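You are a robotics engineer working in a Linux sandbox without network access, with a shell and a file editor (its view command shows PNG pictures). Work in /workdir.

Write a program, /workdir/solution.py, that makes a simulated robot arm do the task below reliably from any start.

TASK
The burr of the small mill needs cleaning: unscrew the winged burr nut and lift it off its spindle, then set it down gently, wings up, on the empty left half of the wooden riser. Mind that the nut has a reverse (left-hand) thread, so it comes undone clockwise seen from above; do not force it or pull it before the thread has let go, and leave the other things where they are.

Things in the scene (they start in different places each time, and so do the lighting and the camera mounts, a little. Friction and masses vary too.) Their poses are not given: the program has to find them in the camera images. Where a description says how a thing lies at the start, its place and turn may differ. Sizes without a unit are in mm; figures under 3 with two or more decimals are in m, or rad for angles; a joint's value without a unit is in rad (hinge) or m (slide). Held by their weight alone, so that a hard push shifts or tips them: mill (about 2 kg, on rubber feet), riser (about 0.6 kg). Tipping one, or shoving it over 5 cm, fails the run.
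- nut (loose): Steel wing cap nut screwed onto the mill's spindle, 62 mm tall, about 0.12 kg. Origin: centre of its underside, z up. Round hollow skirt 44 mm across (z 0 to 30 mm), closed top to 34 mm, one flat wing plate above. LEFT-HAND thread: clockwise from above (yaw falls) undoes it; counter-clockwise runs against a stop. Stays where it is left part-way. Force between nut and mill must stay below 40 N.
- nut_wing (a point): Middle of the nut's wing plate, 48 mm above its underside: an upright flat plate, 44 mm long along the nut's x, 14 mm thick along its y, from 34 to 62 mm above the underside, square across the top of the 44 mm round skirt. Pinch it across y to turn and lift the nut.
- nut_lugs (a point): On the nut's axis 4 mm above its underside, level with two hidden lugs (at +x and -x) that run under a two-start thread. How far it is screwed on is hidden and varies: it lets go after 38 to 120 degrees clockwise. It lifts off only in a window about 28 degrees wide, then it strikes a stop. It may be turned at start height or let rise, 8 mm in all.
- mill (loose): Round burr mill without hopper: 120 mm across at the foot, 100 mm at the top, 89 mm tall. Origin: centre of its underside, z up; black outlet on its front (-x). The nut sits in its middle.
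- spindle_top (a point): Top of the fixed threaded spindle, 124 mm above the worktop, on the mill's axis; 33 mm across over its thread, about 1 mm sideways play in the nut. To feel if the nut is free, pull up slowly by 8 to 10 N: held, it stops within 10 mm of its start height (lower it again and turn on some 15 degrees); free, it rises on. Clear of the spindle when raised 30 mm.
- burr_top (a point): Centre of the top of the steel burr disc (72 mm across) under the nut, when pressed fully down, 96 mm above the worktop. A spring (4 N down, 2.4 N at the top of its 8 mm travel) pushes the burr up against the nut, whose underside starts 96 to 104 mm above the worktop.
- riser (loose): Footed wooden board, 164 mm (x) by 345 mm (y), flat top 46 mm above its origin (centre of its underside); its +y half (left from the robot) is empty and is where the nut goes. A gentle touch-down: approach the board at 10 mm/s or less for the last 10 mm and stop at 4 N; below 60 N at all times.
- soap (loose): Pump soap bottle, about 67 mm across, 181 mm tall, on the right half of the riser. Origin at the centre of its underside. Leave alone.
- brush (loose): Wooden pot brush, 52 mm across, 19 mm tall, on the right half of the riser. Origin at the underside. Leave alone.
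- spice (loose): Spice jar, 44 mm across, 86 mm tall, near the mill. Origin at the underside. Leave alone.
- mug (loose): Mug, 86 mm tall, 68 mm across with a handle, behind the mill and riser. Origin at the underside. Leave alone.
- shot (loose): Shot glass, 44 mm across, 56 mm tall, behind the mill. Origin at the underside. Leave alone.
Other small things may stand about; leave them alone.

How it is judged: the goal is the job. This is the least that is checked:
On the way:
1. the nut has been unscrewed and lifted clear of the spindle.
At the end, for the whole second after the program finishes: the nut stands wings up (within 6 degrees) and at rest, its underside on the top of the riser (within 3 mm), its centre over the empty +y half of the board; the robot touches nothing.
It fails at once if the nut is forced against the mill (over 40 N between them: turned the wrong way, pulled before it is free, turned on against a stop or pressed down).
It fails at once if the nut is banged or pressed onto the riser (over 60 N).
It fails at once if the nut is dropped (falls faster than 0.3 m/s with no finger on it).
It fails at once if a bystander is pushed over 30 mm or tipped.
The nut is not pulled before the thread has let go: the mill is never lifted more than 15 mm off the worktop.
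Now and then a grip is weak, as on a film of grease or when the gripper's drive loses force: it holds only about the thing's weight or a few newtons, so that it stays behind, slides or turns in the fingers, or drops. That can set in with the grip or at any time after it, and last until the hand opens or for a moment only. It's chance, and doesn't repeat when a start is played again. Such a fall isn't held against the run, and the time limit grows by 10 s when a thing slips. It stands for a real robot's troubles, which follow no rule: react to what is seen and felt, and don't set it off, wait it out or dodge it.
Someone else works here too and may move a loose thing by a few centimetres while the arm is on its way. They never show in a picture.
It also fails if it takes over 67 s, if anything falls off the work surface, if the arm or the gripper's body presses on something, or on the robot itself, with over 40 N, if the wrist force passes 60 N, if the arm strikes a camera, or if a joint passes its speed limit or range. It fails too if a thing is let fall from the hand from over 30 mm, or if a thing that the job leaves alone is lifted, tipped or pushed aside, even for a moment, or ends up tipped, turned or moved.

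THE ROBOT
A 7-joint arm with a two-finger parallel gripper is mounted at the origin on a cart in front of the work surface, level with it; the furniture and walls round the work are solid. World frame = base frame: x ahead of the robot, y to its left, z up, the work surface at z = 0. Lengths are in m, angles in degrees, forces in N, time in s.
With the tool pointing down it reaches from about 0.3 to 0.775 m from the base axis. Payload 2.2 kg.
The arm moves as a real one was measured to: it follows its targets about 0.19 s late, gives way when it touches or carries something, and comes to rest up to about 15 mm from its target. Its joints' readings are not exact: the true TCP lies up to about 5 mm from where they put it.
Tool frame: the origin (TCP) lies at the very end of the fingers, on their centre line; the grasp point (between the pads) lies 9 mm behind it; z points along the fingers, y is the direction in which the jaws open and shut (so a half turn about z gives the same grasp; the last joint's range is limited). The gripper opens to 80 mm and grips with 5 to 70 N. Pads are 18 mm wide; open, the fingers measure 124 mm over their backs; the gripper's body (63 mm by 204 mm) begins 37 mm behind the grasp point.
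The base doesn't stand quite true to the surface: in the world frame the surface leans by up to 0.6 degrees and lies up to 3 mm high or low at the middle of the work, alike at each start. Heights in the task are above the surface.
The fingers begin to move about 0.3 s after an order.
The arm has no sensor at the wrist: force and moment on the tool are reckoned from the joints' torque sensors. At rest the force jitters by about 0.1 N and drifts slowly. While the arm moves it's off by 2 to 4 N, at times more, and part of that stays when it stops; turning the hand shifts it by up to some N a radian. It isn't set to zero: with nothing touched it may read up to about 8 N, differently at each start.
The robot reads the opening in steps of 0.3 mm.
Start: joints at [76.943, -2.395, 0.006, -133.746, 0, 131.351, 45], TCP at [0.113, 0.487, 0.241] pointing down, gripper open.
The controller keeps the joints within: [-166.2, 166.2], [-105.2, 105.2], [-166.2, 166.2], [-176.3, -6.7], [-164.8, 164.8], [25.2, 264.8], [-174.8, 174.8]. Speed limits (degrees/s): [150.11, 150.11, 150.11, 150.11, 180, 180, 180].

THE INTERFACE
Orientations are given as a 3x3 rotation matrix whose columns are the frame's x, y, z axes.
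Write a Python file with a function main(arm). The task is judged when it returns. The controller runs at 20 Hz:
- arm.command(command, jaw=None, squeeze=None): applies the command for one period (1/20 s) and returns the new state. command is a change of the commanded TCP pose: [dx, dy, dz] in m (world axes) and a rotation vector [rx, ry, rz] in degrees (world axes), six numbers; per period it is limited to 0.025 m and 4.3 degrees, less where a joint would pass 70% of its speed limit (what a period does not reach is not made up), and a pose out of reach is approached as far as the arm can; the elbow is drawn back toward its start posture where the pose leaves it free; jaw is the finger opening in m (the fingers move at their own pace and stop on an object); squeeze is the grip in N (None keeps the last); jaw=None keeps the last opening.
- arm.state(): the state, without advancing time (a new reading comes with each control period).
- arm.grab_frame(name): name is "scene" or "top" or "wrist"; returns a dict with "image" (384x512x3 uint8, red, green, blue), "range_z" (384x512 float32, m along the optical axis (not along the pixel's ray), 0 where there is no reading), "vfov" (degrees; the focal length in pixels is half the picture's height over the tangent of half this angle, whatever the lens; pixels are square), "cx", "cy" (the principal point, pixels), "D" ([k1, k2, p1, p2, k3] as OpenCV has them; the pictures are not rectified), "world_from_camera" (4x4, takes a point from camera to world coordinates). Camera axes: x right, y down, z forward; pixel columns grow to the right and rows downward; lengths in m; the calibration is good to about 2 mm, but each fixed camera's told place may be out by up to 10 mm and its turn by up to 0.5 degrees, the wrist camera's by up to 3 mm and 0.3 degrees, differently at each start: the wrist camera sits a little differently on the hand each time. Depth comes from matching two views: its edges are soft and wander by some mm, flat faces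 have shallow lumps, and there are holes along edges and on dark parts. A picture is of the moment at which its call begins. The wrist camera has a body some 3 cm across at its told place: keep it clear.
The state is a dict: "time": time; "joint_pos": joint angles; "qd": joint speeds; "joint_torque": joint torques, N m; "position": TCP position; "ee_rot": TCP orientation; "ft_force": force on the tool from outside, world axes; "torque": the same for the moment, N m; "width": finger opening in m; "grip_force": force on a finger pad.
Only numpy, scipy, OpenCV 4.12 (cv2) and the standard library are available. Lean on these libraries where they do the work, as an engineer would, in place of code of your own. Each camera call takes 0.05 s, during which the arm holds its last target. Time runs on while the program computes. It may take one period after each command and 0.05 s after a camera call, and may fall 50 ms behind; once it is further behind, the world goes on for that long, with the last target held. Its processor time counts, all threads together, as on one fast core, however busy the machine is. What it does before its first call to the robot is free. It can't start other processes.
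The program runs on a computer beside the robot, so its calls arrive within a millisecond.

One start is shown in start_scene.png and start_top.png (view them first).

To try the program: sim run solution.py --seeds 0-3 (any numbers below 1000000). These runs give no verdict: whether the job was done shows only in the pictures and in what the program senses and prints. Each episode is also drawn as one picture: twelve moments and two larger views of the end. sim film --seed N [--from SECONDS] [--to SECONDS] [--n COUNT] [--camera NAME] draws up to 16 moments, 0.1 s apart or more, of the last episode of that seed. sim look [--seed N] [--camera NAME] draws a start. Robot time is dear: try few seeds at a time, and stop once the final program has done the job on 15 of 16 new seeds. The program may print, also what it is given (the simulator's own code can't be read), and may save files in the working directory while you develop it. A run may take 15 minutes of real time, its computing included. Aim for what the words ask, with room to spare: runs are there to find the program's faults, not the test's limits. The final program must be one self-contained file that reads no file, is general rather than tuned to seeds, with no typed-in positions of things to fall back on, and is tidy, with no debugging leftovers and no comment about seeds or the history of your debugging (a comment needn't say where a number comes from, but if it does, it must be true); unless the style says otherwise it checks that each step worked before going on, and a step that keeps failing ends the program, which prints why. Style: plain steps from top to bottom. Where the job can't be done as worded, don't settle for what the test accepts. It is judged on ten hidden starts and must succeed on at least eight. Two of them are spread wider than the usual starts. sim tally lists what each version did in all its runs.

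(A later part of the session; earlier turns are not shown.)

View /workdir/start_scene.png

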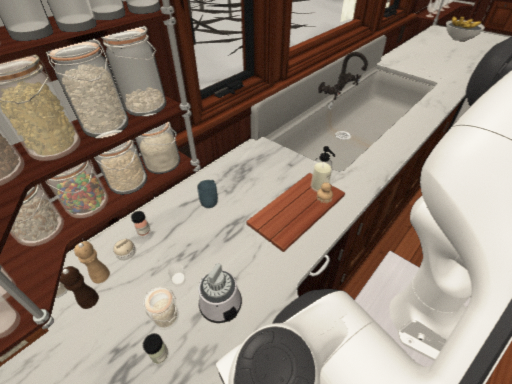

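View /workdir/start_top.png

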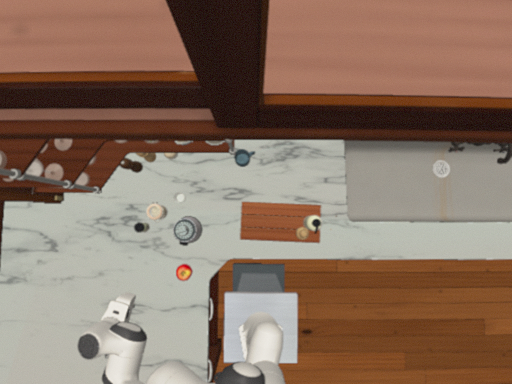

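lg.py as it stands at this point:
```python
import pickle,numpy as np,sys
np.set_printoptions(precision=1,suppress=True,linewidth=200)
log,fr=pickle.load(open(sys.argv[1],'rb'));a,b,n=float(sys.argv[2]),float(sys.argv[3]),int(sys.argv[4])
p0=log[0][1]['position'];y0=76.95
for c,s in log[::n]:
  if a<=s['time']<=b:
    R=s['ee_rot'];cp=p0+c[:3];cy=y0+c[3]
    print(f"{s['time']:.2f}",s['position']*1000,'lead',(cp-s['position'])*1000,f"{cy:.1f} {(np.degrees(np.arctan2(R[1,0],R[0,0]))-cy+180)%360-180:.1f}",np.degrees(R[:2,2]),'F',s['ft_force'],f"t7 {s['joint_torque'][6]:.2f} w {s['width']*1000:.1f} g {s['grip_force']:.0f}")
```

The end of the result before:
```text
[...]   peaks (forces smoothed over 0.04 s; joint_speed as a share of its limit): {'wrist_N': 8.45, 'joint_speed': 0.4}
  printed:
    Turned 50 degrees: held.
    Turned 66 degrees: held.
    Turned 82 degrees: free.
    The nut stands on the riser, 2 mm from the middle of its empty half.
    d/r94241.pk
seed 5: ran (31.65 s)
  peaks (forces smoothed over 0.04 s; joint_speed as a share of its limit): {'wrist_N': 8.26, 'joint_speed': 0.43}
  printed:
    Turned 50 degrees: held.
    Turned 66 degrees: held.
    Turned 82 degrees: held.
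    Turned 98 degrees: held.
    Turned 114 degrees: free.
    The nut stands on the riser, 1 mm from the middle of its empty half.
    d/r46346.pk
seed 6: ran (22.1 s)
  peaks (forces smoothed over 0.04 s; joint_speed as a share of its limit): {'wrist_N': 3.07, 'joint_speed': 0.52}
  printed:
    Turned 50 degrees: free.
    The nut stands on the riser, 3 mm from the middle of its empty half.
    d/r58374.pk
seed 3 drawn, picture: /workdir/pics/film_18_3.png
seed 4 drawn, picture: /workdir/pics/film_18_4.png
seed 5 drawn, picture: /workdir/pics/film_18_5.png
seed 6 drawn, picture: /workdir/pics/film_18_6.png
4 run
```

```bash
cd /workdir; python3 lg.py d/r67694.pk 3 33 3 | cut -c1-130; sim run dev.py --seeds 7-14
```

```text
3.10 [521.5  79.8 241.7] lead [ 1.2  1.3 -5.5] 119.2 -0.8 [ 0.9 -0.6] F [-0.8 -1.   0.3] t7 -0.31 w 40.1 g 0
3.25 [521.3  79.9 240.3] lead [  3.1   2.8 -20.2] 121.1 -2.3 [ 0.7 -0.6] F [-0.5 -1.8  1.2] t7 -0.38 w 40.1 g 0
3.40 [521.   81.4 231.7] lead [  5.4   3.4 -32.1] 123.5 -3.1 [ 0.2 -0.5] F [-1.9 -1.4  1.8] t7 -0.32 w 40.1 g 0
3.55 [524.2  83.9 214.3] lead [  3.9   2.5 -30.8] 125.4 -2.9 [ 0.1 -0.6] F [-1.5  0.7  2.4] t7 -0.30 w 40.1 g 0
3.70 [526.5  85.7 194.2] lead [  2.    1.1 -14.5] 125.8 -1.4 [-0.2 -0.8] F [-2.1 -0.5 -0.3] t7 -0.19 w 40.1 g 0
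3.85 [526.9  85.9 182.2] lead [ 1.6  0.8 -2.5] 125.8 -0.6 [-0.5 -1.1] F [-1.6  1.6  0.5] t7 -0.31 w 40.1 g 0
4.00 [527.   85.7 180.3] lead [ 1.5  1.  -0.6] 125.8 -0.5 [-0.6 -1. ] F [-0.5  1.8  1.1] t7 -0.35 w 40.1 g 0
4.20 [527.2  85.5 179.9] lead [ 1.3  1.3 -4. ] 125.9 -0.6 [-0.6 -0.8] F [-1.   1.8  1.5] t7 -0.34 w 40.1 g 0
4.35 [527.6  86.1 179.7] lead [  1.    1.  -12.7] 126.2 -0.8 [-0.5 -0.7] F [-2.1  1.1  1.6] t7 -0.29 w 40.1 g 0
4.50 [528.8  86.6 175.9] lead [ -0.1   0.7 -20.2] 126.6 -0.9 [-0.3 -0.7] F [-2.5  0.3  3.5] t7 -0.27 w 40.1 g 0
4.65 [529.2  86.6 166. ] lead [ -0.5   1.  -20.3] 127.0 -0.8 [-0.2 -0.8] F [-1.7  2.4  2.1] t7 -0.34 w 40.1 g 0
4.80 [529.1  86.7 154. ] lead [ -0.4   1.  -14.2] 127.2 -0.6 [-0.3 -0.9] F [-1.3  2.1  1.8] t7 -0.35 w 40.1 g 0
4.95 [529.2  86.8 145.4] lead [-0.4  0.9 -6. ] 127.2 -0.4 [-0.5 -1. ] F [-1.8  0.9  1.1] t7 -0.30 w 40.1 g 0
5.10 [529.   86.8 142.4] lead [-0.2  0.9 -3. ] 127.2 -0.4 [-0.6 -1. ] F [-0.2  0.6  0.8] t7 -0.34 w 40.1 g 0
5.25 [529.1  87.  142.2] lead [-0.5  0.6 -3. ] 127.2 -0.4 [-0.6 -0.8] F [-0.3  1.2  0.5] t7 -0.33 w 40.1 g 0
5.40 [529.1  87.2 142. ] lead [-2.   0.3 -4.6] 127.2 -0.5 [-0.6 -0.7] F [-0.2  0.9  0.7] t7 -0.30 w 40.1 g 0
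5.55 [529.1  87.5 141.8] lead [-2.2 -0.  -4.6] 127.2 -0.5 [-0.6 -0.5] F [0.3 0.8 0.5] t7 -0.29 w 40.1 g 0
5.70 [529.   87.7 141.5] lead [-2.1 -0.3 -4.3] 127.2 -0.5 [-0.6 -0.4] F [0.7 0.8 0.7] t7 -0.30 w 40.1 g 0
5.85 [528.9  87.9 141.3] lead [-2.  -0.4 -4.1] 127.2 -0.5 [-0.6 -0.3] F [1.1 0.5 0.8] t7 -0.29 w 40.1 g 0
6.00 [528.9  88.1 141.1] lead [-2.  -0.6 -4. ] 127.2 -0.5 [-0.6 -0.2] F [1.  0.7 0.5] t7 -0.27 w 40.1 g 0
6.15 [528.9  88.2 141. ] lead [-2.  -0.8 -3.9] 127.2 -0.5 [-0.6 -0.1] F [1.  1.2 0.8] t7 -0.26 w 37.8 g 0
6.30 [528.9  88.4 140.9] lead [-1.9 -1.  -3.8] 127.2 -0.6 [-0.7 -0. ] F [1.3 0.8 1.3] t7 -0.24 w 24.2 g 0
6.45 [528.6  88.2 140.5] lead [-1.6 -0.8 -3.4] 127.2 -0.6 [-0.7  0.1] F [0.6 1.1 2.2] t7 -0.24 w 13.9 g 40
6.65 [528.6  88.2 140.4] lead [-1.6 -0.8 -3.3] 125.7 0.9 [-0.7  0.2] F [0.6 1.3 3.1] t7 -0.23 w 13.9 g 40
6.80 [528.6  88.  140.4] lead [-1.7 -0.5 -3.3] 121.2 4.7 [-0.7  0.2] F [-0.1  1.6  2.6] t7 0.44 w 13.9 g 40
6.95 [528.6  88.  140.4] lead [-1.7 -0.5 -3.3] 116.7 6.0 [-0.7  0.2] F [-1.3  1.   2.1] t7 0.43 w 13.9 g 40
7.10 [528.7  88.  140.4] lead [-1.7 -0.5 -3.3] 112.2 6.3 [-0.7  0.2] F [-1.1 -1.1  2.7] t7 0.43 w 13.9 g 40
7.25 [528.7  88.  140.4] lead [-1.7 -0.5 -3.3] 107.7 6.4 [-0.7  0.2] F [ 0.6 -0.7  2.5] t7 0.35 w 13.9 g 40
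7.40 [528.7  88.  140.4] lead [-1.7 -0.6 -3.3] 103.2 6.5 [-0.7  0.2] F [-1.1 -0.2  1.8] t7 0.40 w 13.9 g 40
7.55 [528.7  88.  140.4] lead [-1.7 -0.5 -3.3] 98.7 6.5 [-0.7  0.2] F [-0.3 -0.7  1. ] t7 0.38 w 13.9 g 40
7.70 [528.7  88.  140.4] lead [-1.8 -0.6 -3.3] 94.2 6.5 [-0.7  0.2] F [0.6 0.  2.9] t7 0.33 w 13.9 g 40
7.85 [528.7  87.9 140.4] lead [-1.8 -0.5 -3.3] 89.7 6.5 [-0.7  0.2] F [0.3 0.1 2.1] t7 0.34 w 13.9 g 40
8.00 [528.7  87.7 140.4] lead [-1.8 -0.2 -3.3] 85.2 6.6 [-0.7  0.2] F [-0.2  0.8  1.4] t7 0.37 w 13.9 g 40
8.15 [528.8  87.4 140.5] lead [-1.9  0.1 -3.3] 80.7 6.6 [-0.7  0.2] F [-0.1  0.3  1.1] t7 0.37 w 13.9 g 40
8.30 [528.9  87.1 140.5] lead [-2.   0.3 -3.4] 78.2 4.6 [-0.7  0.2] F [ 0.2 -0.   1.4] t7 0.29 w 13.9 g 40
8.45 [528.9  87.2 140.5] lead [-1.9  0.2 -3.4] 78.2 1.8 [-0.7  0.2] F [-0.1 -0.6  1.2] t7 0.27 w 13.9 g 40
8.65 [528.9  87.2 140.5] lead [-1.9  0.2  1.2] 78.2 0.8 [-0.7  0.2] F [0.2 0.4 0.3] t7 0.31 w 13.9 g 40
8.80 [528.9  87.2 140.6] lead [-2.   0.2  5.5] 78.2 0.6 [-0.7  0.2] F [-0.6  0.6  0.1] t7 0.34 w 13.9 g 40
8.95 [529.3  87.3 141.9] lead [-2.3  0.1  8.8] 78.2 0.5 [-0.6  0.2] F [-3.   0.4 -1.1] t7 0.33 w 13.9 g 40
9.10 [529.4  87.5 143.6] lead [-2.4 -0.1 11.5] 78.2 0.5 [-0.4  0.3] F [-3.2  0.2 -2.2] t7 0.34 w 13.9 g 40
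9.25 [529.2  87.5 144.3] lead [-2.3 -0.1 15. ] 78.2 0.4 [-0.4  0.3] F [-1.7 -0.  -5.7] t7 0.34 w 13.9 g 40
9.40 [529.2  87.6 144.6] lead [-2.2 -0.1 18. ] 78.2 0.4 [-0.4  0.3] F [-1.3  0.1 -8.4] t7 0.35 w 13.9 g 40
9.60 [529.1  87.5 144.6] lead [-2.1 -0.1 14.5] 78.2 0.4 [-0.4  0.3] F [-0.8  0.2 -8.7] t7 0.35 w 13.9 g 40
9.75 [529.   87.5 144.6] lead [-2.1 -0.   6.8] 78.2 0.4 [-0.4  0.3] F [-0.4  0.2 -7.5] t7 0.34 w 13.9 g 40
9.90 [528.8  87.5 144.3] lead [-1.8 -0.  -1.4] 78.2 0.4 [-0.5  0.3] F [ 0.2  0.3 -4.7] t7 0.34 w 13.9 g 40
10.05 [528.6  87.5 143.9] lead [-1.6 -0.1 -6.4] 78.2 0.3 [-0.5  0.4] F [ 0.5  0.8 -1.1] t7 0.34 w 13.9 g 40
10.20 [528.5  87.5 143.3] lead [-1.6 -0.1 -6.2] 78.2 0.4 [-0.5  0.4] F [0.6 0.5 0.2] t7 0.34 w 13.9 g 40
10.35 [528.5  87.5 142.7] lead [-1.6 -0.1 -5.6] 75.2 3.3 [-0.5  0.4] F [0.3 0.1 0.2] t7 0.50 w 13.9 g 40
10.50 [528.4  87.7 142.6] lead [-1.5 -0.3 -5.5] 70.7 5.5 [-0.6  0.4] F [-1.   0.7  1.2] t7 0.46 w 13.9 g 40
10.65 [528.4  87.8 142.6] lead [-1.5 -0.3 -5.4] 66.2 6.1 [-0.6  0.4] F [ 0.3  0.9 -0.6] t7 0.40 w 13.9 g 40
10.80 [528.4  87.7 142.6] lead [-1.5 -0.3 -5.5] 62.2 5.8 [-0.6  0.4] F [ 1.1 -0.1  0.6] t7 0.35 w 13.9 g 40
10.95 [528.4  87.8 142.6] lead [-1.5 -0.4 -5.5] 62.2 2.2 [-0.6  0.4] F [0.7 0.8 1. ] t7 0.25 w 13.9 g 40
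11.15 [528.4  87.8 142.6] lead [-1.5 -0.3 -2.5] 62.2 0.8 [-0.6  0.4] F [1.4 0.  1. ] t7 0.29 w 13.9 g 40
11.30 [528.4  87.7 142.6] lead [-1.5 -0.3  2. ] 62.2 0.5 [-0.6  0.4] F [1.2 0.  0.6] t7 0.30 w 13.9 g 40
11.45 [528.5  87.8 142.8] lead [-1.6 -0.4  6.3] 62.2 0.4 [-0.5  0.4] F [0.7 0.3 0. ] t7 0.33 w 13.9 g 40
11.60 [529.2  87.8 144.6] lead [-2.2 -0.3  9. ] 62.2 0.4 [-0.3  0.4] F [-1.7 -0.3 -1.3] t7 0.34 w 13.9 g 40
11.75 [529.3  87.8 145.1] lead [-2.4 -0.4 13. ] 62.2 0.4 [-0.3  0.4] F [-2.1 -0.2 -4. ] t7 0.35 w 13.9 g 40
11.90 [529.2  87.8 145.4] lead [-2.3 -0.3 17.1] 62.2 0.4 [-0.3  0.4] F [-1.2 -0.1 -7. ] t7 0.34 w 13.9 g 40
12.10 [529.2  87.7 145.6] lead [-2.2 -0.3 18. ] 62.2 0.4 [-0.3  0.3] F [-0.1  0.2 -9.3] t7 0.34 w 13.9 g 40
12.25 [529.1  87.7 145.6] lead [-2.2 -0.3 12.4] 62.2 0.4 [-0.3  0.4] F [ 0.1  0.2 -9.1] t7 0.35 w 13.9 g 40
12.40 [529.   87.7 145.5] lead [-2.1 -0.2  3.6] 62.2 0.4 [-0.3  0.4] F [ 0.3  0.1 -7. ] t7 0.35 w 13.9 g 40
12.55 [528.7  87.8 145.1] lead [-1.7 -0.3 -4.3] 62.2 0.4 [-0.4  0.4] F [ 0.3  0.7 -3.6] t7 0.37 w 13.9 g 40
12.70 [528.4  87.8 144.5] lead [-1.5 -0.4 -7.3] 62.2 0.4 [-0.5  0.4] F [ 0.6  0.3 -0.9] t7 0.35 w 13.9 g 40
12.85 [528.3  87.8 143.3] lead [-1.4 -0.4 -6.2] 62.2 0.4 [-0.5  0.4] F [0.3 0.8 0.3] t7 0.37 w 13.9 g 40
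13.00 [528.3  87.8 142.6] lead [-1.4 -0.4 -5.5] 57.7 4.4 [-0.5  0.4] F [-0.2  1.  -0.2] t7 0.51 w 13.9 g 40
13.15 [528.3  87.8 142.5] lead [-1.3 -0.4 -5.4] 53.2 5.8 [-0.5  0.4] F [0.4 0.6 0.1] t7 0.41 w 13.9 g 40
13.30 [528.3  87.8 142.5] lead [-1.3 -0.4 -5.4] 48.7 6.2 [-0.5  0.4] F [0.2 0.6 0.1] t7 0.39 w 13.9 g 40
13.45 [528.3  87.8 142.6] lead [-1.4 -0.4 -5.4] 46.2 4.4 [-0.5  0.4] F [0.7 0.2 0.5] t7 0.30 w 13.9 g 40
13.60 [528.3  87.8 142.5] lead [-1.4 -0.3 -5.4] 46.2 1.6 [-0.5  0.4] F [ 2.1  0.7 -0.3] t7 0.25 w 13.9 g 40
13.80 [528.3  87.8 142.5] lead [-1.4 -0.4 -0.9] 46.2 0.7 [-0.5  0.4] F [1.6 1.  1. ] t7 0.33 w 13.9 g 40
13.95 [528.3  87.8 142.5] lead [-1.3 -0.4  3.6] 46.2 0.6 [-0.5  0.4] F [1.8 1.1 0.9] t7 0.34 w 13.9 g 40
14.10 [528.5  87.9 143.1] lead [-1.6 -0.4  7.5] 46.2 0.5 [-0.5  0.4] F [ 1.2  1.1 -0. ] t7 0.35 w 13.9 g 40
14.25 [529.3  88.  145.4] lead [-2.4 -0.6  9.7] 46.2 0.5 [-0.2  0.5] F [-0.3 -0.  -1.3] t7 0.37 w 13.9 g 40
14.40 [529.5  87.8 146.1] lead [-2.6 -0.4 13.5] 46.2 0.4 [-0.2  0.5] F [-0.6  0.  -5. ] t7 0.34 w 13.9 g 40
14.55 [529.4  87.8 146.3] lead [-2.5 -0.4 17.2] 46.2 0.4 [-0.2  0.4] F [-0.1  0.7 -7.7] t7 0.36 w 13.9 g 40
14.75 [529.3  87.8 146.5] lead [-2.3 -0.3 16. ] 46.2 0.4 [-0.2  0.4] F [ 0.   1.1 -9.3] t7 0.36 w 13.9 g 40
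14.90 [529.3  87.8 146.5] lead [-2.3 -0.4  8.8] 46.2 0.4 [-0.2  0.4] F [-0.   0.8 -9.3] t7 0.38 w 13.9 g 40
15.05 [529.   87.9 146.3] lead [-2.1 -0.4 -0.2] 46.2 0.4 [-0.3  0.4] F [ 0.   0.6 -6.5] t7 0.37 w 13.9 g 40
15.20 [528.8  87.9 145.8] lead [-1.9 -0.4 -6.9] 46.2 0.4 [-0.3  0.4] F [ 0.6  0.5 -1.7] t7 0.36 w 13.9 g 40
15.35 [528.4  87.8 144.6] lead [-1.4 -0.4 -7.5] 46.2 0.4 [-0.4  0.4] F [ 1.   0.6 -0.1] t7 0.36 w 13.9 g 40
15.50 [528.1  87.8 142.9] lead [-1.2 -0.3 -5.7] 44.7 1.9 [-0.5  0.4] F [ 1.9 -0.1 -0. ] t7 0.31 w 13.9 g 40
15.65 [528.   87.7 142.4] lead [-1.1 -0.3 -5.2] 40.2 5.1 [-0.6  0.4] F [2.1 0.6 1.8] t7 0.43 w 13.9 g 40
15.80 [528.1  87.7 142.4] lead [-1.1 -0.3 -5.3] 35.7 6.0 [-0.6  0.4] F [ 4.1 -0.7  2.5] t7 0.29 w 13.9 g 40
15.95 [528.1  87.8 142.4] lead [-1.1 -0.3 -5.3] 31.2 6.3 [-0.6  0.4] F [ 2.8 -1.1  3.2] t7 0.29 w 13.9 g 40
16.10 [528.1  87.8 142.4] lead [-1.1 -0.3 -5.3] 30.2 3.1 [-0.6  0.4] F [ 1.8 -1.6  0.9] t7 0.13 w 13.9 g 40
16.30 [528.1  87.8 142.4] lead [-1.1 -0.3 -3.8] 30.2 1.0 [-0.6  0.4] F [ 1.1 -1.4  2.4] t7 0.26 w 13.9 g 40
16.45 [528.1  87.8 142.4] lead [-1.1 -0.3  0.7] 30.2 0.7 [-0.6  0.4] F [ 1.  -1.6  2.5] t7 0.27 w 13.9 g 40
16.60 [528.1  87.8 142.5] lead [-1.2 -0.3  5.1] 30.2 0.6 [-0.5  0.4] F [ 0.4 -1.5  1.8] t7 0.29 w 13.9 g 40
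16.75 [528.6  87.9 143.7] lead [-1.7 -0.4  8.4] 30.2 0.5 [-0.4  0.5] F [-0.5 -2.3  0.3] t7 0.27 w 13.9 g 40
16.90 [529.4  88.1 146.3] lead [-2.5 -0.6 10.4] 30.2 0.5 [-0.2  0.5] F [-3.3 -2.7 -1.2] t7 0.32 w 13.9 g 40
17.05 [529.3  88.  147.2] lead [-2.3 -0.6 14. ] 30.2 0.5 [-0.2  0.5] F [-2.2 -1.4 -4.2] t7 0.33 w 13.9 g 40
17.20 [529.1  88.  147.5] lead [-2.1 -0.5 18.1] 30.2 0.4 [-0.2  0.5] F [-0.9  0.1 -6.5] t7 0.32 w 13.9 g 40
17.35 [528.6  88.3 147.9] lead [-1.7 -0.9 20.3] 30.2 0.4 [-0.3  0.5] F [-0.5  0.6 -7.8] t7 0.33 w 13.9 g 40
17.55 [528.2  88.6 148.2] lead [-1.2 -1.2 19.2] 30.2 0.4 [-0.4  0.5] F [ 0.1  0.5 -9.2] t7 0.32 w 13.9 g 40
17.70 [528.2  88.7 148.2] lead [-1.2 -1.2 12.5] 30.2 0.4 [-0.4  0.5] F [ 0.3  0.4 -9.2] t7 0.32 w 13.9 g 40
17.85 [528.   88.7 148. ] lead [-1.1 -1.3  3.5] 30.2 0.4 [-0.4  0.5] F [ 0.6  0.7 -6.8] t7 0.33 w 13.9 g 40
18.00 [527.9  88.7 147.6] lead [-0.9 -1.2 -4.8] 30.2 0.4 [-0.5  0.5] F [ 0.5  0.5 -1.8] t7 0.33 w 13.9 g 40
18.15 [527.6  88.3 146.4] lead [-0.6 -0.9 -8.9] 30.2 0.4 [-0.6  0.4] F [ 1.4 -0.4  1.3] t7 0.30 w 13.9 g 40
18.30 [527.5  88.1 143.9] lead [-0.6 -0.7 -6.8] 30.2 0.4 [-0.7  0.4] F [ 2.4 -0.8  2.6] t7 0.25 w 13.9 g 40
18.45 [527.5  88.1 142.2] lead [-0.6 -0.7 -5.1] 27.2 3.3 [-0.7  0.4] F [ 2.7 -1.9  2.7] t7 0.41 w 13.9 g 40
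18.60 [527.6  88.1 142.1] lead [-0.7 -0.7 -5. ] 22.7 5.5 [-0.7  0.4] F [ 2.6 -1.   2.4] t7 0.35 w 13.9 g 40
18.75 [527.7  88.1 142.1] lead [-0.7 -0.7 -5. ] 18.2 6.2 [-0.7  0.4] F [ 1.8 -0.2  1.4] t7 0.36 w 13.9 g 40
18.90 [527.7  88.1 142.1] lead [-0.7 -0.7 -5. ] 14.2 5.9 [-0.7  0.4] F [ 2.1 -0.2  1.7] t7 0.36 w 13.9 g 40
19.05 [527.6  88.1 142.1] lead [-0.7 -0.6 -5. ] 14.2 2.3 [-0.7  0.4] F [ 1.8 -1.   1.6] t7 0.21 w 13.9 g 40
19.25 [527.6  88.1 142.1] lead [-0.7 -0.7 -2. ] 14.2 0.9 [-0.7  0.4] F [ 0.9 -1.2  2.1] t7 0.27 w 13.9 g 40
19.40 [527.7  88.1 142.1] lead [-0.7 -0.7  2.5] 14.2 0.7 [-0.7  0.4] F [ 1.  -1.5  2.4] t7 0.28 w 13.9 g 40
19.55 [527.9  88.1 142.5] lead [-1.  -0.7  6.7] 14.2 0.6 [-0.6  0.4] F [ 0.6 -2.   1.7] t7 0.27 w 13.9 g 40
19.70 [528.7  88.3 144.5] lead [-1.7 -0.9  9.1] 14.2 0.5 [-0.4  0.5] F [ 0.4 -2.1  0.6] t7 0.29 w 13.9 g 40
19.85 [529.4  88.2 147.1] lead [-2.4 -0.8 11. ] 14.2 0.5 [-0.2  0.5] F [-0.9 -2.3 -1. ] t7 0.30 w 13.9 g 40
20.00 [529.3  88.3 149.1] lead [-2.3 -0.8 13.5] 14.2 0.5 [-0.2  0.5] F [ 0.1 -0.6 -1.3] t7 0.37 w 13.9 g 40
20.15 [529.4  88.1 151.4] lead [-2.4 -0.6 15.8] 14.2 0.4 [-0.1  0.5] F [ 0.3 -1.5 -4. ] t7 0.28 w 13.9 g 40
20.30 [529.2  87.8 155.1] lead [-2.3 -0.4 16.6] 14.2 0.4 [-0.1  0.5] F [-1.6 -0.8 -3. ] t7 0.30 w 13.9 g 40
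20.45 [529.   87.9 161.2] lead [-2.1 -0.5 15. ] 14.2 0.4 [0.  0.6] F [-1.  -0.2 -4.1] t7 0.35 w 13.9 g 40
20.65 [530.3  88.3 169.1] lead [-3.3 -0.8 11.6] 14.2 0.4 [0.4 0.7] F [ 1.2 -1.  -3. ] t7 0.31 w 13.9 g 40
20.80 [530.6  88.4 172.9] lead [-3.7 -0.9 12.2] 14.2 0.5 [0.4 0.7] F [ 0.5 -1.4 -3.3] t7 0.30 w 13.9 g 40
20.95 [530.7  88.4 176.7] lead [-3.7 -1.  12.9] 14.2 0.5 [0.4 0.7] F [ 1.7 -0.9 -2.9] t7 0.31 w 13.9 g 40
21.15 [530.9  88.5 182.4] lead [-2.5 -7.1  8.9] 14.2 0.5 [0.4 0.7] F [ 0.6 -1.1 -2.4] t7 0.29 w 13.9 g 40
21.30 [531.6  85.2 184.7] lead [  3.2 -31.2   7. ] 14.2 0.2 [0.5 0.7] F [ 0.8  0.3 -0.1] t7 -0.31 w 13.9 g 40
21.45 [535.3  66.4 186. ] lead [  9.3 -53.6   6.6] 14.2 -0.5 [0.6 0.5] F [ 1.3  1.6 -1.4] t7 -0.44 w 13.9 g 40
21.60 [542.3  26.3 189.9] lead [ 13.2 -59.4   3.5] 14.2 -0.7 [0.8 0.2] F [-0.3  0.8 -1.1] t7 -0.37 w 13.9 g 40
21.75 [550.9 -23.4 194.3] lead [ 14.3 -50.8  -0. ] 14.2 -0.8 [ 1.  -0.2] F [-0.6  0.6 -0.4] t7 -0.29 w 13.9 g 40
21.90 [559.1 -69.1 196.5] lead [ 12.6 -32.5  -1.7] 14.3 -0.8 [ 1.  -0.6] F [ 1.  -1.  -1.7] t7 -0.31 w 13.9 g 40
22.05 [ 565.9 -100.8  196.3] lead [ 7.3 -6.8 -1.4] 14.3 -0.7 [ 0.9 -1. ] F [ 2.1 -0.6 -1.5] t7 -0.24 w 13.9 g 40
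22.20 [ 570.1 -112.6  194.6] lead [3.1 4.9 0.3] 14.3 -0.6 [ 0.8 -1.1] F [ 0.7 -1.6 -0.8] t7 -0.34 w 13.9 g 40
22.35 [ 571.9 -111.2  193.3] lead [1.2 3.6 1.6] 14.3 -0.4 [ 0.7 -1.1] F [ 0.5 -1.5  0.3] t7 -0.29 w 13.9 g 40
22.60 [ 572.8 -108.   193.2] lead [ 1.6  1.  -4.3] 14.3 -0.1 [ 0.7 -1. ] F [ 0.  -2.3 -0.2] t7 -0.29 w 13.9 g 40
22.75 [ 572.3 -107.4  190.8] lead [  4.9   2.1 -16.3] 14.3 -0.1 [ 0.5 -0.9] F [ 1.8 -2.   1.4] t7 -0.23 w 13.9 g 40
22.90 [ 571.  -105.6  181.2] lead [  9.7   2.4 -24.5] 14.3 0.1 [-0.4 -0.8] F [ 1.4 -0.8  0.9] t7 -0.09 w 13.9 g 40
23.05 [ 572.8 -103.6  165.1] lead [ 11.    2.2 -24.5] 14.3 0.3 [-0.7 -0.8] F [ 3.  -1.6  1. ] t7 0.00 w 13.9 g 40
23.20 [ 575.7 -101.7  146.9] lead [ 10.    1.5 -15.6] 14.3 0.6 [-0.9 -0.8] F [ 1.9  0.6 -0. ] t7 0.17 w 13.9 g 40
23.35 [ 578.1 -100.6  133.3] lead [ 7.7  0.4 -2.8] 14.3 0.8 [-1.1 -0.8] F [ 2.5 -2.1 -0.3] t7 0.10 w 13.9 g 40
23.50 [ 579.8 -100.6  128.9] lead [6.  0.4 1.6] 14.3 0.8 [-1.2 -0.8] F [ 1.6 -1.6 -1.7] t7 0.12 w 13.9 g 40
23.70 [ 581.7 -101.1  130.2] lead [ 4.3  0.8 -0.8] 14.3 0.7 [-1.  -0.7] F [ 1.  -0.7 -2. ] t7 0.16 w 13.9 g 40
23.85 [ 581.9 -101.1  130.1] lead [  5.9   0.1 -12.5] 14.3 0.7 [-0.9 -0.6] F [ 0.3 -0.6 -1.1] t7 0.15 w 13.9 g 40
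24.00 [ 582.4 -101.3  124.8] lead [  7.3  -0.6 -18.9] 14.3 0.7 [-0.9 -0.6] F [ 1.1 -0.7  0.9] t7 0.14 w 13.9 g 40
24.15 [ 582.8 -101.8  112.9] lead [ 7.1 -0.1 -8.1] 14.3 0.7 [-0.9 -0.6] F [ 0.6 -1.  -1.3] t7 0.12 w 13.9 g 40
24.30 [ 583.5 -102.2  105. ] lead [ 6.4  0.3 -0.2] 14.3 0.7 [-1.1 -0.6] F [-0.5  0.4 -0.1] t7 0.20 w 13.9 g 40
24.45 [ 584.7 -102.3  104.2] lead [5.2 0.4 0.1] 14.3 0.7 [-1.1 -0.5] F [-0.4  0.1 -0.3] t7 0.19 w 13.9 g 40
24.60 [ 585.7 -102.3  105. ] lead [ 4.2  0.4 -1.8] 14.3 0.6 [-1.  -0.5] F [-0.1 -0.2 -0.4] t7 0.20 w 13.9 g 40
24.75 [ 585.7 -102.2  104.9] lead [ 4.1  0.2 -2.9] 14.3 0.6 [-0.9 -0.4] F [-0.4 -0.3 -0.6] t7 0.22 w 13.9 g 40
24.90 [ 585.5 -102.   104.2] lead [ 4.3  0.1 -3.4] 14.3 0.6 [-1.  -0.3] F [-0.1 -0.3 -0.7] t7 0.22 w 13.9 g 40
25.05 [ 585.5 -102.   103.1] lead [ 4.4  0.  -3.5] 14.3 0.6 [-1.  -0.3] F [ 0.3  0.8 -0.2] t7 0.25 w 13.9 g 40
25.20 [ 585.4 -101.9  101.8] lead [ 4.4 -0.1 -3.4] 14.3 0.6 [-1.  -0.2] F [-0.1  0.7  0.2] t7 0.27 w 13.9 g 40
25.35 [ 585.4 -101.8  100.5] lead [ 4.4 -0.2 -3.3] 14.3 0.6 [-1.  -0.2] F [0.4 0.1 0.2] t7 0.25 w 13.9 g 40
25.50 [ 585.4 -101.7   99.3] lead [ 4.5 -0.2 -3.3] 14.3 0.6 [-1.  -0.2] F [ 0.5  0.2 -0. ] t7 0.25 w 13.9 g 40
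25.65 [ 585.4 -101.6   98.1] lead [ 4.5 -0.3 -3.3] 14.3 0.6 [-1.  -0.1] F [ 0.2 -0.  -0.1] t7 0.26 w 13.9 g 40
25.80 [ 585.3 -101.6   96.9] lead [ 4.5 -0.3 -3.3] 14.3 0.6 [-1.  -0.1] F [ 0.6 -0.3  0.4] t7 0.25 w 13.9 g 40
25.95 [ 585.3 -101.5   95.7] lead [ 4.5 -0.4 -3.4] 14.3 0.6 [-1.  -0.1] F [ 1.3 -0.4  0.2] t7 0.25 w 13.9 g 40
26.10 [ 585.3 -101.4   94.5] lead [ 4.6 -0.5 -3.3] 14.3 0.6 [-1. -0.] F [ 1.1 -0.1 -0.3] t7 0.26 w 13.9 g 40
26.25 [ 585.3 -101.4   93.3] lead [ 4.6 -0.5 -3.3] 14.3 0.6 [-1.  0.] F [ 0.7 -0.  -0.5] t7 0.28 w 13.9 g 40
26.40 [ 585.2 -101.4   92.1] lead [ 4.7 -0.6 -3.3] 14.3 0.6 [-1.  0.] F [ 1.  -0.3 -0.2] t7 0.28 w 13.9 g 40
26.55 [ 585.2 -101.3   91. ] lead [ 4.7 -0.6 -3.4] 14.3 0.5 [-0.9  0.1] F [ 1.5  0.1 -0.4] t7 0.29 w 13.9 g 40
26.70 [ 585.1 -101.2   89.8] lead [ 4.7 -0.7 -3.4] 14.3 0.5 [-0.9  0.1] F [ 1.4 -0.1 -0.3] t7 0.27 w 13.9 g 40
26.85 [ 585.4 -101.3   89.4] lead [ 4.5 -0.7 -4.2] 14.3 0.5 [-0.9  0.1] F [ 1.  -0.7  0.2] t7 0.27 w 13.9 g 40
27.00 [ 585.6 -101.3   89.4] lead [ 4.2 -0.6 -5.4] 14.3 0.5 [-0.8  0.1] F [ 1.  -0.7  1.1] t7 0.27 w 13.9 g 40
27.15 [ 585.8 -101.3   89.3] lead [ 4.  -0.6 -6.5] 14.3 0.5 [-0.8  0.1] F [ 1.  -1.   1.7] t7 0.26 w 13.9 g 40
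27.30 [ 586.1 -101.3   89.3] lead [ 3.8 -0.6 -7.7] 14.3 0.5 [-0.7  0.1] F [ 0.3 -1.2  2. ] t7 0.25 w 13.9 g 40
27.45 [ 586.3 -101.4   89.2] lead [ 3.6 -0.5 -8.8] 14.3 0.5 [-0.7  0.1] F [-0.2 -1.2  2.4] t7 0.25 w 13.9 g 40
27.60 [ 586.5 -101.4   89.2] lead [  3.4  -0.5 -10. ] 14.3 0.5 [-0.6  0.1] F [-0.4 -1.2  2.7] t7 0.26 w 13.9 g 40
27.75 [ 586.7 -101.4   89.1] lead [  3.2  -0.5 -11.1] 14.3 0.5 [-0.5  0.2] F [-0.6 -1.5  3.1] t7 0.24 w 13.9 g 40
27.90 [ 586.9 -101.5   89.1] lead [  3.   -0.4 -10.7] 14.3 0.5 [-0.5  0.2] F [-0.8 -2.1  3.9] t7 0.22 w 13.9 g 40
28.05 [ 587.1 -101.5   89.2] lead [ 2.8 -0.4 -1.3] 14.3 0.5 [-0.4  0.2] F [-0.7 -2.2  1.5] t7 0.22 w 13.9 g 40
28.20 [ 587.3 -101.5   89.3] lead [ 2.5 -0.5 -0.2] 14.3 0.5 [-0.4  0.2] F [-0.1 -2.4 -1.4] t7 0.23 w 13.9 g 40
28.35 [ 587.4 -101.3   89.4] lead [ 2.5 -0.6 -0.3] 14.3 0.5 [-0.4  0.2] F [ 0.2 -2.5 -1.5] t7 0.22 w 13.9 g 40
28.50 [ 587.4 -101.2   89.4] lead [ 2.5 -0.7 -0.2] 14.3 0.5 [-0.4  0.2] F [ 0.2 -2.4 -1.6] t7 0.23 w 13.9 g 40
28.65 [ 588.2 -101.3   90. ] lead [ 1.7 -0.6 -0.9] 14.3 0.5 [-0.3  0.2] F [ 0.7 -2.  -0.7] t7 0.25 w 24.5 g 0
28.80 [ 588.8 -101.5   90.5] lead [ 1.  -0.5 -1.4] 14.3 0.5 [-0.2  0.2] F [ 0.3 -1.4 -0.8] t7 0.26 w 38.1 g 0
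28.95 [ 588.9 -101.4   90.6] lead [ 1.  -0.5 -1.4] 14.3 0.5 [-0.2  0.2] F [ 0.5 -1.4 -1. ] t7 0.28 w 39.8 g 0
29.10 [ 588.9 -101.4   90.6] lead [ 0.9 -0.5 -0.8] 14.3 0.5 [-0.2  0.2] F [ 0.5 -1.3 -1. ] t7 0.27 w 40.1 g 0
29.25 [ 589.2 -101.4   90.8] lead [ 0.7 -0.5  8.7] 14.3 0.5 [-0.2  0.2] F [-0.2 -1.4 -1.3] t7 0.27 w 40.1 g 0
29.40 [ 591.9 -101.9   93.9] lead [-2.  -0.1 23.7] 14.3 0.5 [0.2 0.2] F [ 0.7 -1.1 -0.6] t7 0.29 w 40.1 g 0
29.55 [ 595.  -102.2  105.8] lead [-5.1  0.3 34.9] 14.3 0.5 [0.6 0.1] F [ 2.3 -2.  -2. ] t7 0.26 w 40.1 g 0
29.70 [ 596.6 -102.2  127.7] lead [-6.8  0.3 37.3] 14.3 0.5 [0.7 0.2] F [ 2.4 -0.5 -0.4] t7 0.31 w 40.1 g 0
29.85 [ 597.3 -102.1  154.2] lead [-7.5  0.2 32.5] 14.3 0.5 [0.7 0.3] F [ 0.5 -0.5 -0.6] t7 0.32 w 40.1 g 0
30.00 [ 597.  -101.9  179. ] lead [-7.1 -0.  23.5] 14.3 0.5 [0.8 0.4] F [ 2.7 -1.3 -0.6] t7 0.29 w 40.1 g 0
30.15 [ 596.2 -101.7  197.6] lead [-6.3 -0.2 10.9] 14.3 0.5 [1.  0.4] F [ 0.3 -2.5 -0. ] t7 0.25 w 40.1 g 0
30.30 [ 595.5 -101.6  206.8] lead [-5.6 -0.4  1.7] 14.3 0.5 [1.1 0.4] F [ 1.7 -2.  -1.3] t7 0.27 w 40.1 g 0
30.45 [ 595.2 -101.6  207.8] lead [-5.4 -0.3  0.7] 14.3 0.5 [1.1 0.4] F [ 2.4 -2.2 -2.1] t7 0.26 w 40.1 g 0
30.60 [ 595.1 -101.6  207.8] lead [-8.9 -0.7 12. ] 14.3 0.5 [1.1 0.4] F [ 2.2 -2.  -2.3] t7 0.27 w 40.1 g 0
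30.75 [ 593.2 -101.8  211.1] lead [-13.6  -1.2  29.5] 14.3 0.5 [0.7 0.4] F [ 2.  -1.1 -2.5] t7 0.23 w 40.1 g 0
30.90 [ 589.5 -102.6  227.6] lead [-9.9 -0.4 13. ] 14.3 0.4 [0.7 0.5] F [ 0.9 -1.3 -0. ] t7 0.19 w 40.1 g 0
31.05 [ 587.9 -103.1  240.3] lead [-8.4  0.1  0.4] 14.3 0.3 [1.  0.4] F [ 1.7 -1.1 -0.4] t7 0.21 w 40.1 g 0
seed 7: ran (29.3 s)
  peaks (forces smoothed over 0.04 s; joint_speed as a share of its limit): {'wrist_N': 7.92, 'joint_speed': 0.47}
  printed:
    Turned 50 degrees: held.
    Turned 66 degrees: held.
    Turned 82 degrees: held.
    Turned 98 degrees: free.
    The nut stands on the riser, 3 mm from the middle of its empty half.
    d/r94783.pk
seed 8: ran (25.25 s)
  peaks (forces smoothed over 0.04 s; joint_speed as a share of its limit): {'wrist_N': 6.86, 'joint_speed': 0.44}
  printed:
    Turned 50 degrees: held.
    Turned 66 degrees: free.
    The nut stands on the riser, 3 mm from the middle of its empty half.
    d/r63845.pk
seed 9: ran (23.8 s)
  peaks (forces smoothed over 0.04 s; joint_speed as a share of its limit): {'wrist_N': 9.3, 'joint_speed': 0.37}
  printed:
    Turned 50 degrees: held.
    Turned 66 degrees: free.
    The nut stands on the riser, 1 mm from the middle of its empty half.
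    d/r82075.pk
seed 10: ran (27.6 s)
  peaks (forces smoothed over 0.04 s; joint_speed as a share of its limit): {'wrist_N': 10.06, 'joint_speed': 0.42}
  printed:
    Turned 50 degrees: held.
    Turned 66 degrees: held.
    Turned 82 degrees: free.
    The nut stands on the riser, 4 mm from the middle of its empty half.
    d/r70050.pk
seed 11: ran (39.85 s)
  peaks (forces smoothed over 0.04 s; joint_speed as a share of its limit): {'wrist_N': 11.08, 'joint_speed': 0.61}
  printed:
    Turned 50 degrees: held.
    The nut slipped or caught on the spindle; gripping afresh.
    Turned 68 degrees: held.
    Turned 84 degrees: held.
    Turned 100 degrees: held.
    Turned 116 degrees: free.
    The nut stands on the riser, 5 mm from the middle of its empty half.
    d/r64251.pk
seed 12: ran (30.35 s)
  peaks (forces smoothed over 0.04 s; joint_speed as a share of its limit): {'wrist_N': 9.73, 'joint_speed': 0.41}
  printed:
    Turned 50 degrees: held.
    Turned 66 degrees: held.
    Turned 82 degrees: held.
    Turned 98 degrees: free.
    The nut stands on the riser, 1 mm from the middle of its empty half.
    d/r82435.pk
seed 13: ran (34.6 s)
  peaks (forces smoothed over 0.04 s; joint_speed as a share of its limit): {'wrist_N': 9.87, 'joint_speed': 0.42}
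  printed:
    Turned 50 degrees: held.
    Turned 66 degrees: held.
    Turned 82 degrees: held.
    Turned 98 degrees: held.
    Turned 114 degrees: held.
    Turned 130 degrees: free.
    The nut stands on the riser, 1 mm from the middle of its empty half.
    d/r54180.pk
seed 14: ran (31.15 s)
  peaks (forces smoothed over 0.04 s; joint_speed as a share of its limit): {'wrist_N': 9.88, 'joint_speed': 0.4}
  printed:
    Turned 28 degrees: held.
    Turned 44 degrees: held.
    Turned 60 degrees: held.
    Turned 76 degrees: free.
    The nut stands on the riser, 3 mm from the middle of its empty half.
    d/r6296.pk
seed 7 drawn, picture: /workdir/pics/film_26_7.png
seed 8 drawn, picture: /workdir/pics/film_26_8.png
seed 9 drawn, picture: /workdir/pics/film_26_9.png
seed 10 drawn, picture: /workdir/pics/film_26_10.png
seed 11 drawn, picture: /workdir/pics/film_26_11.png
seed 12 drawn, picture: /workdir/pics/film_26_12.png
seed 13 drawn, picture: /workdir/pics/film_26_13.png
seed 14 drawn, picture: /workdir/pics/film_26_14.png
8 run
```

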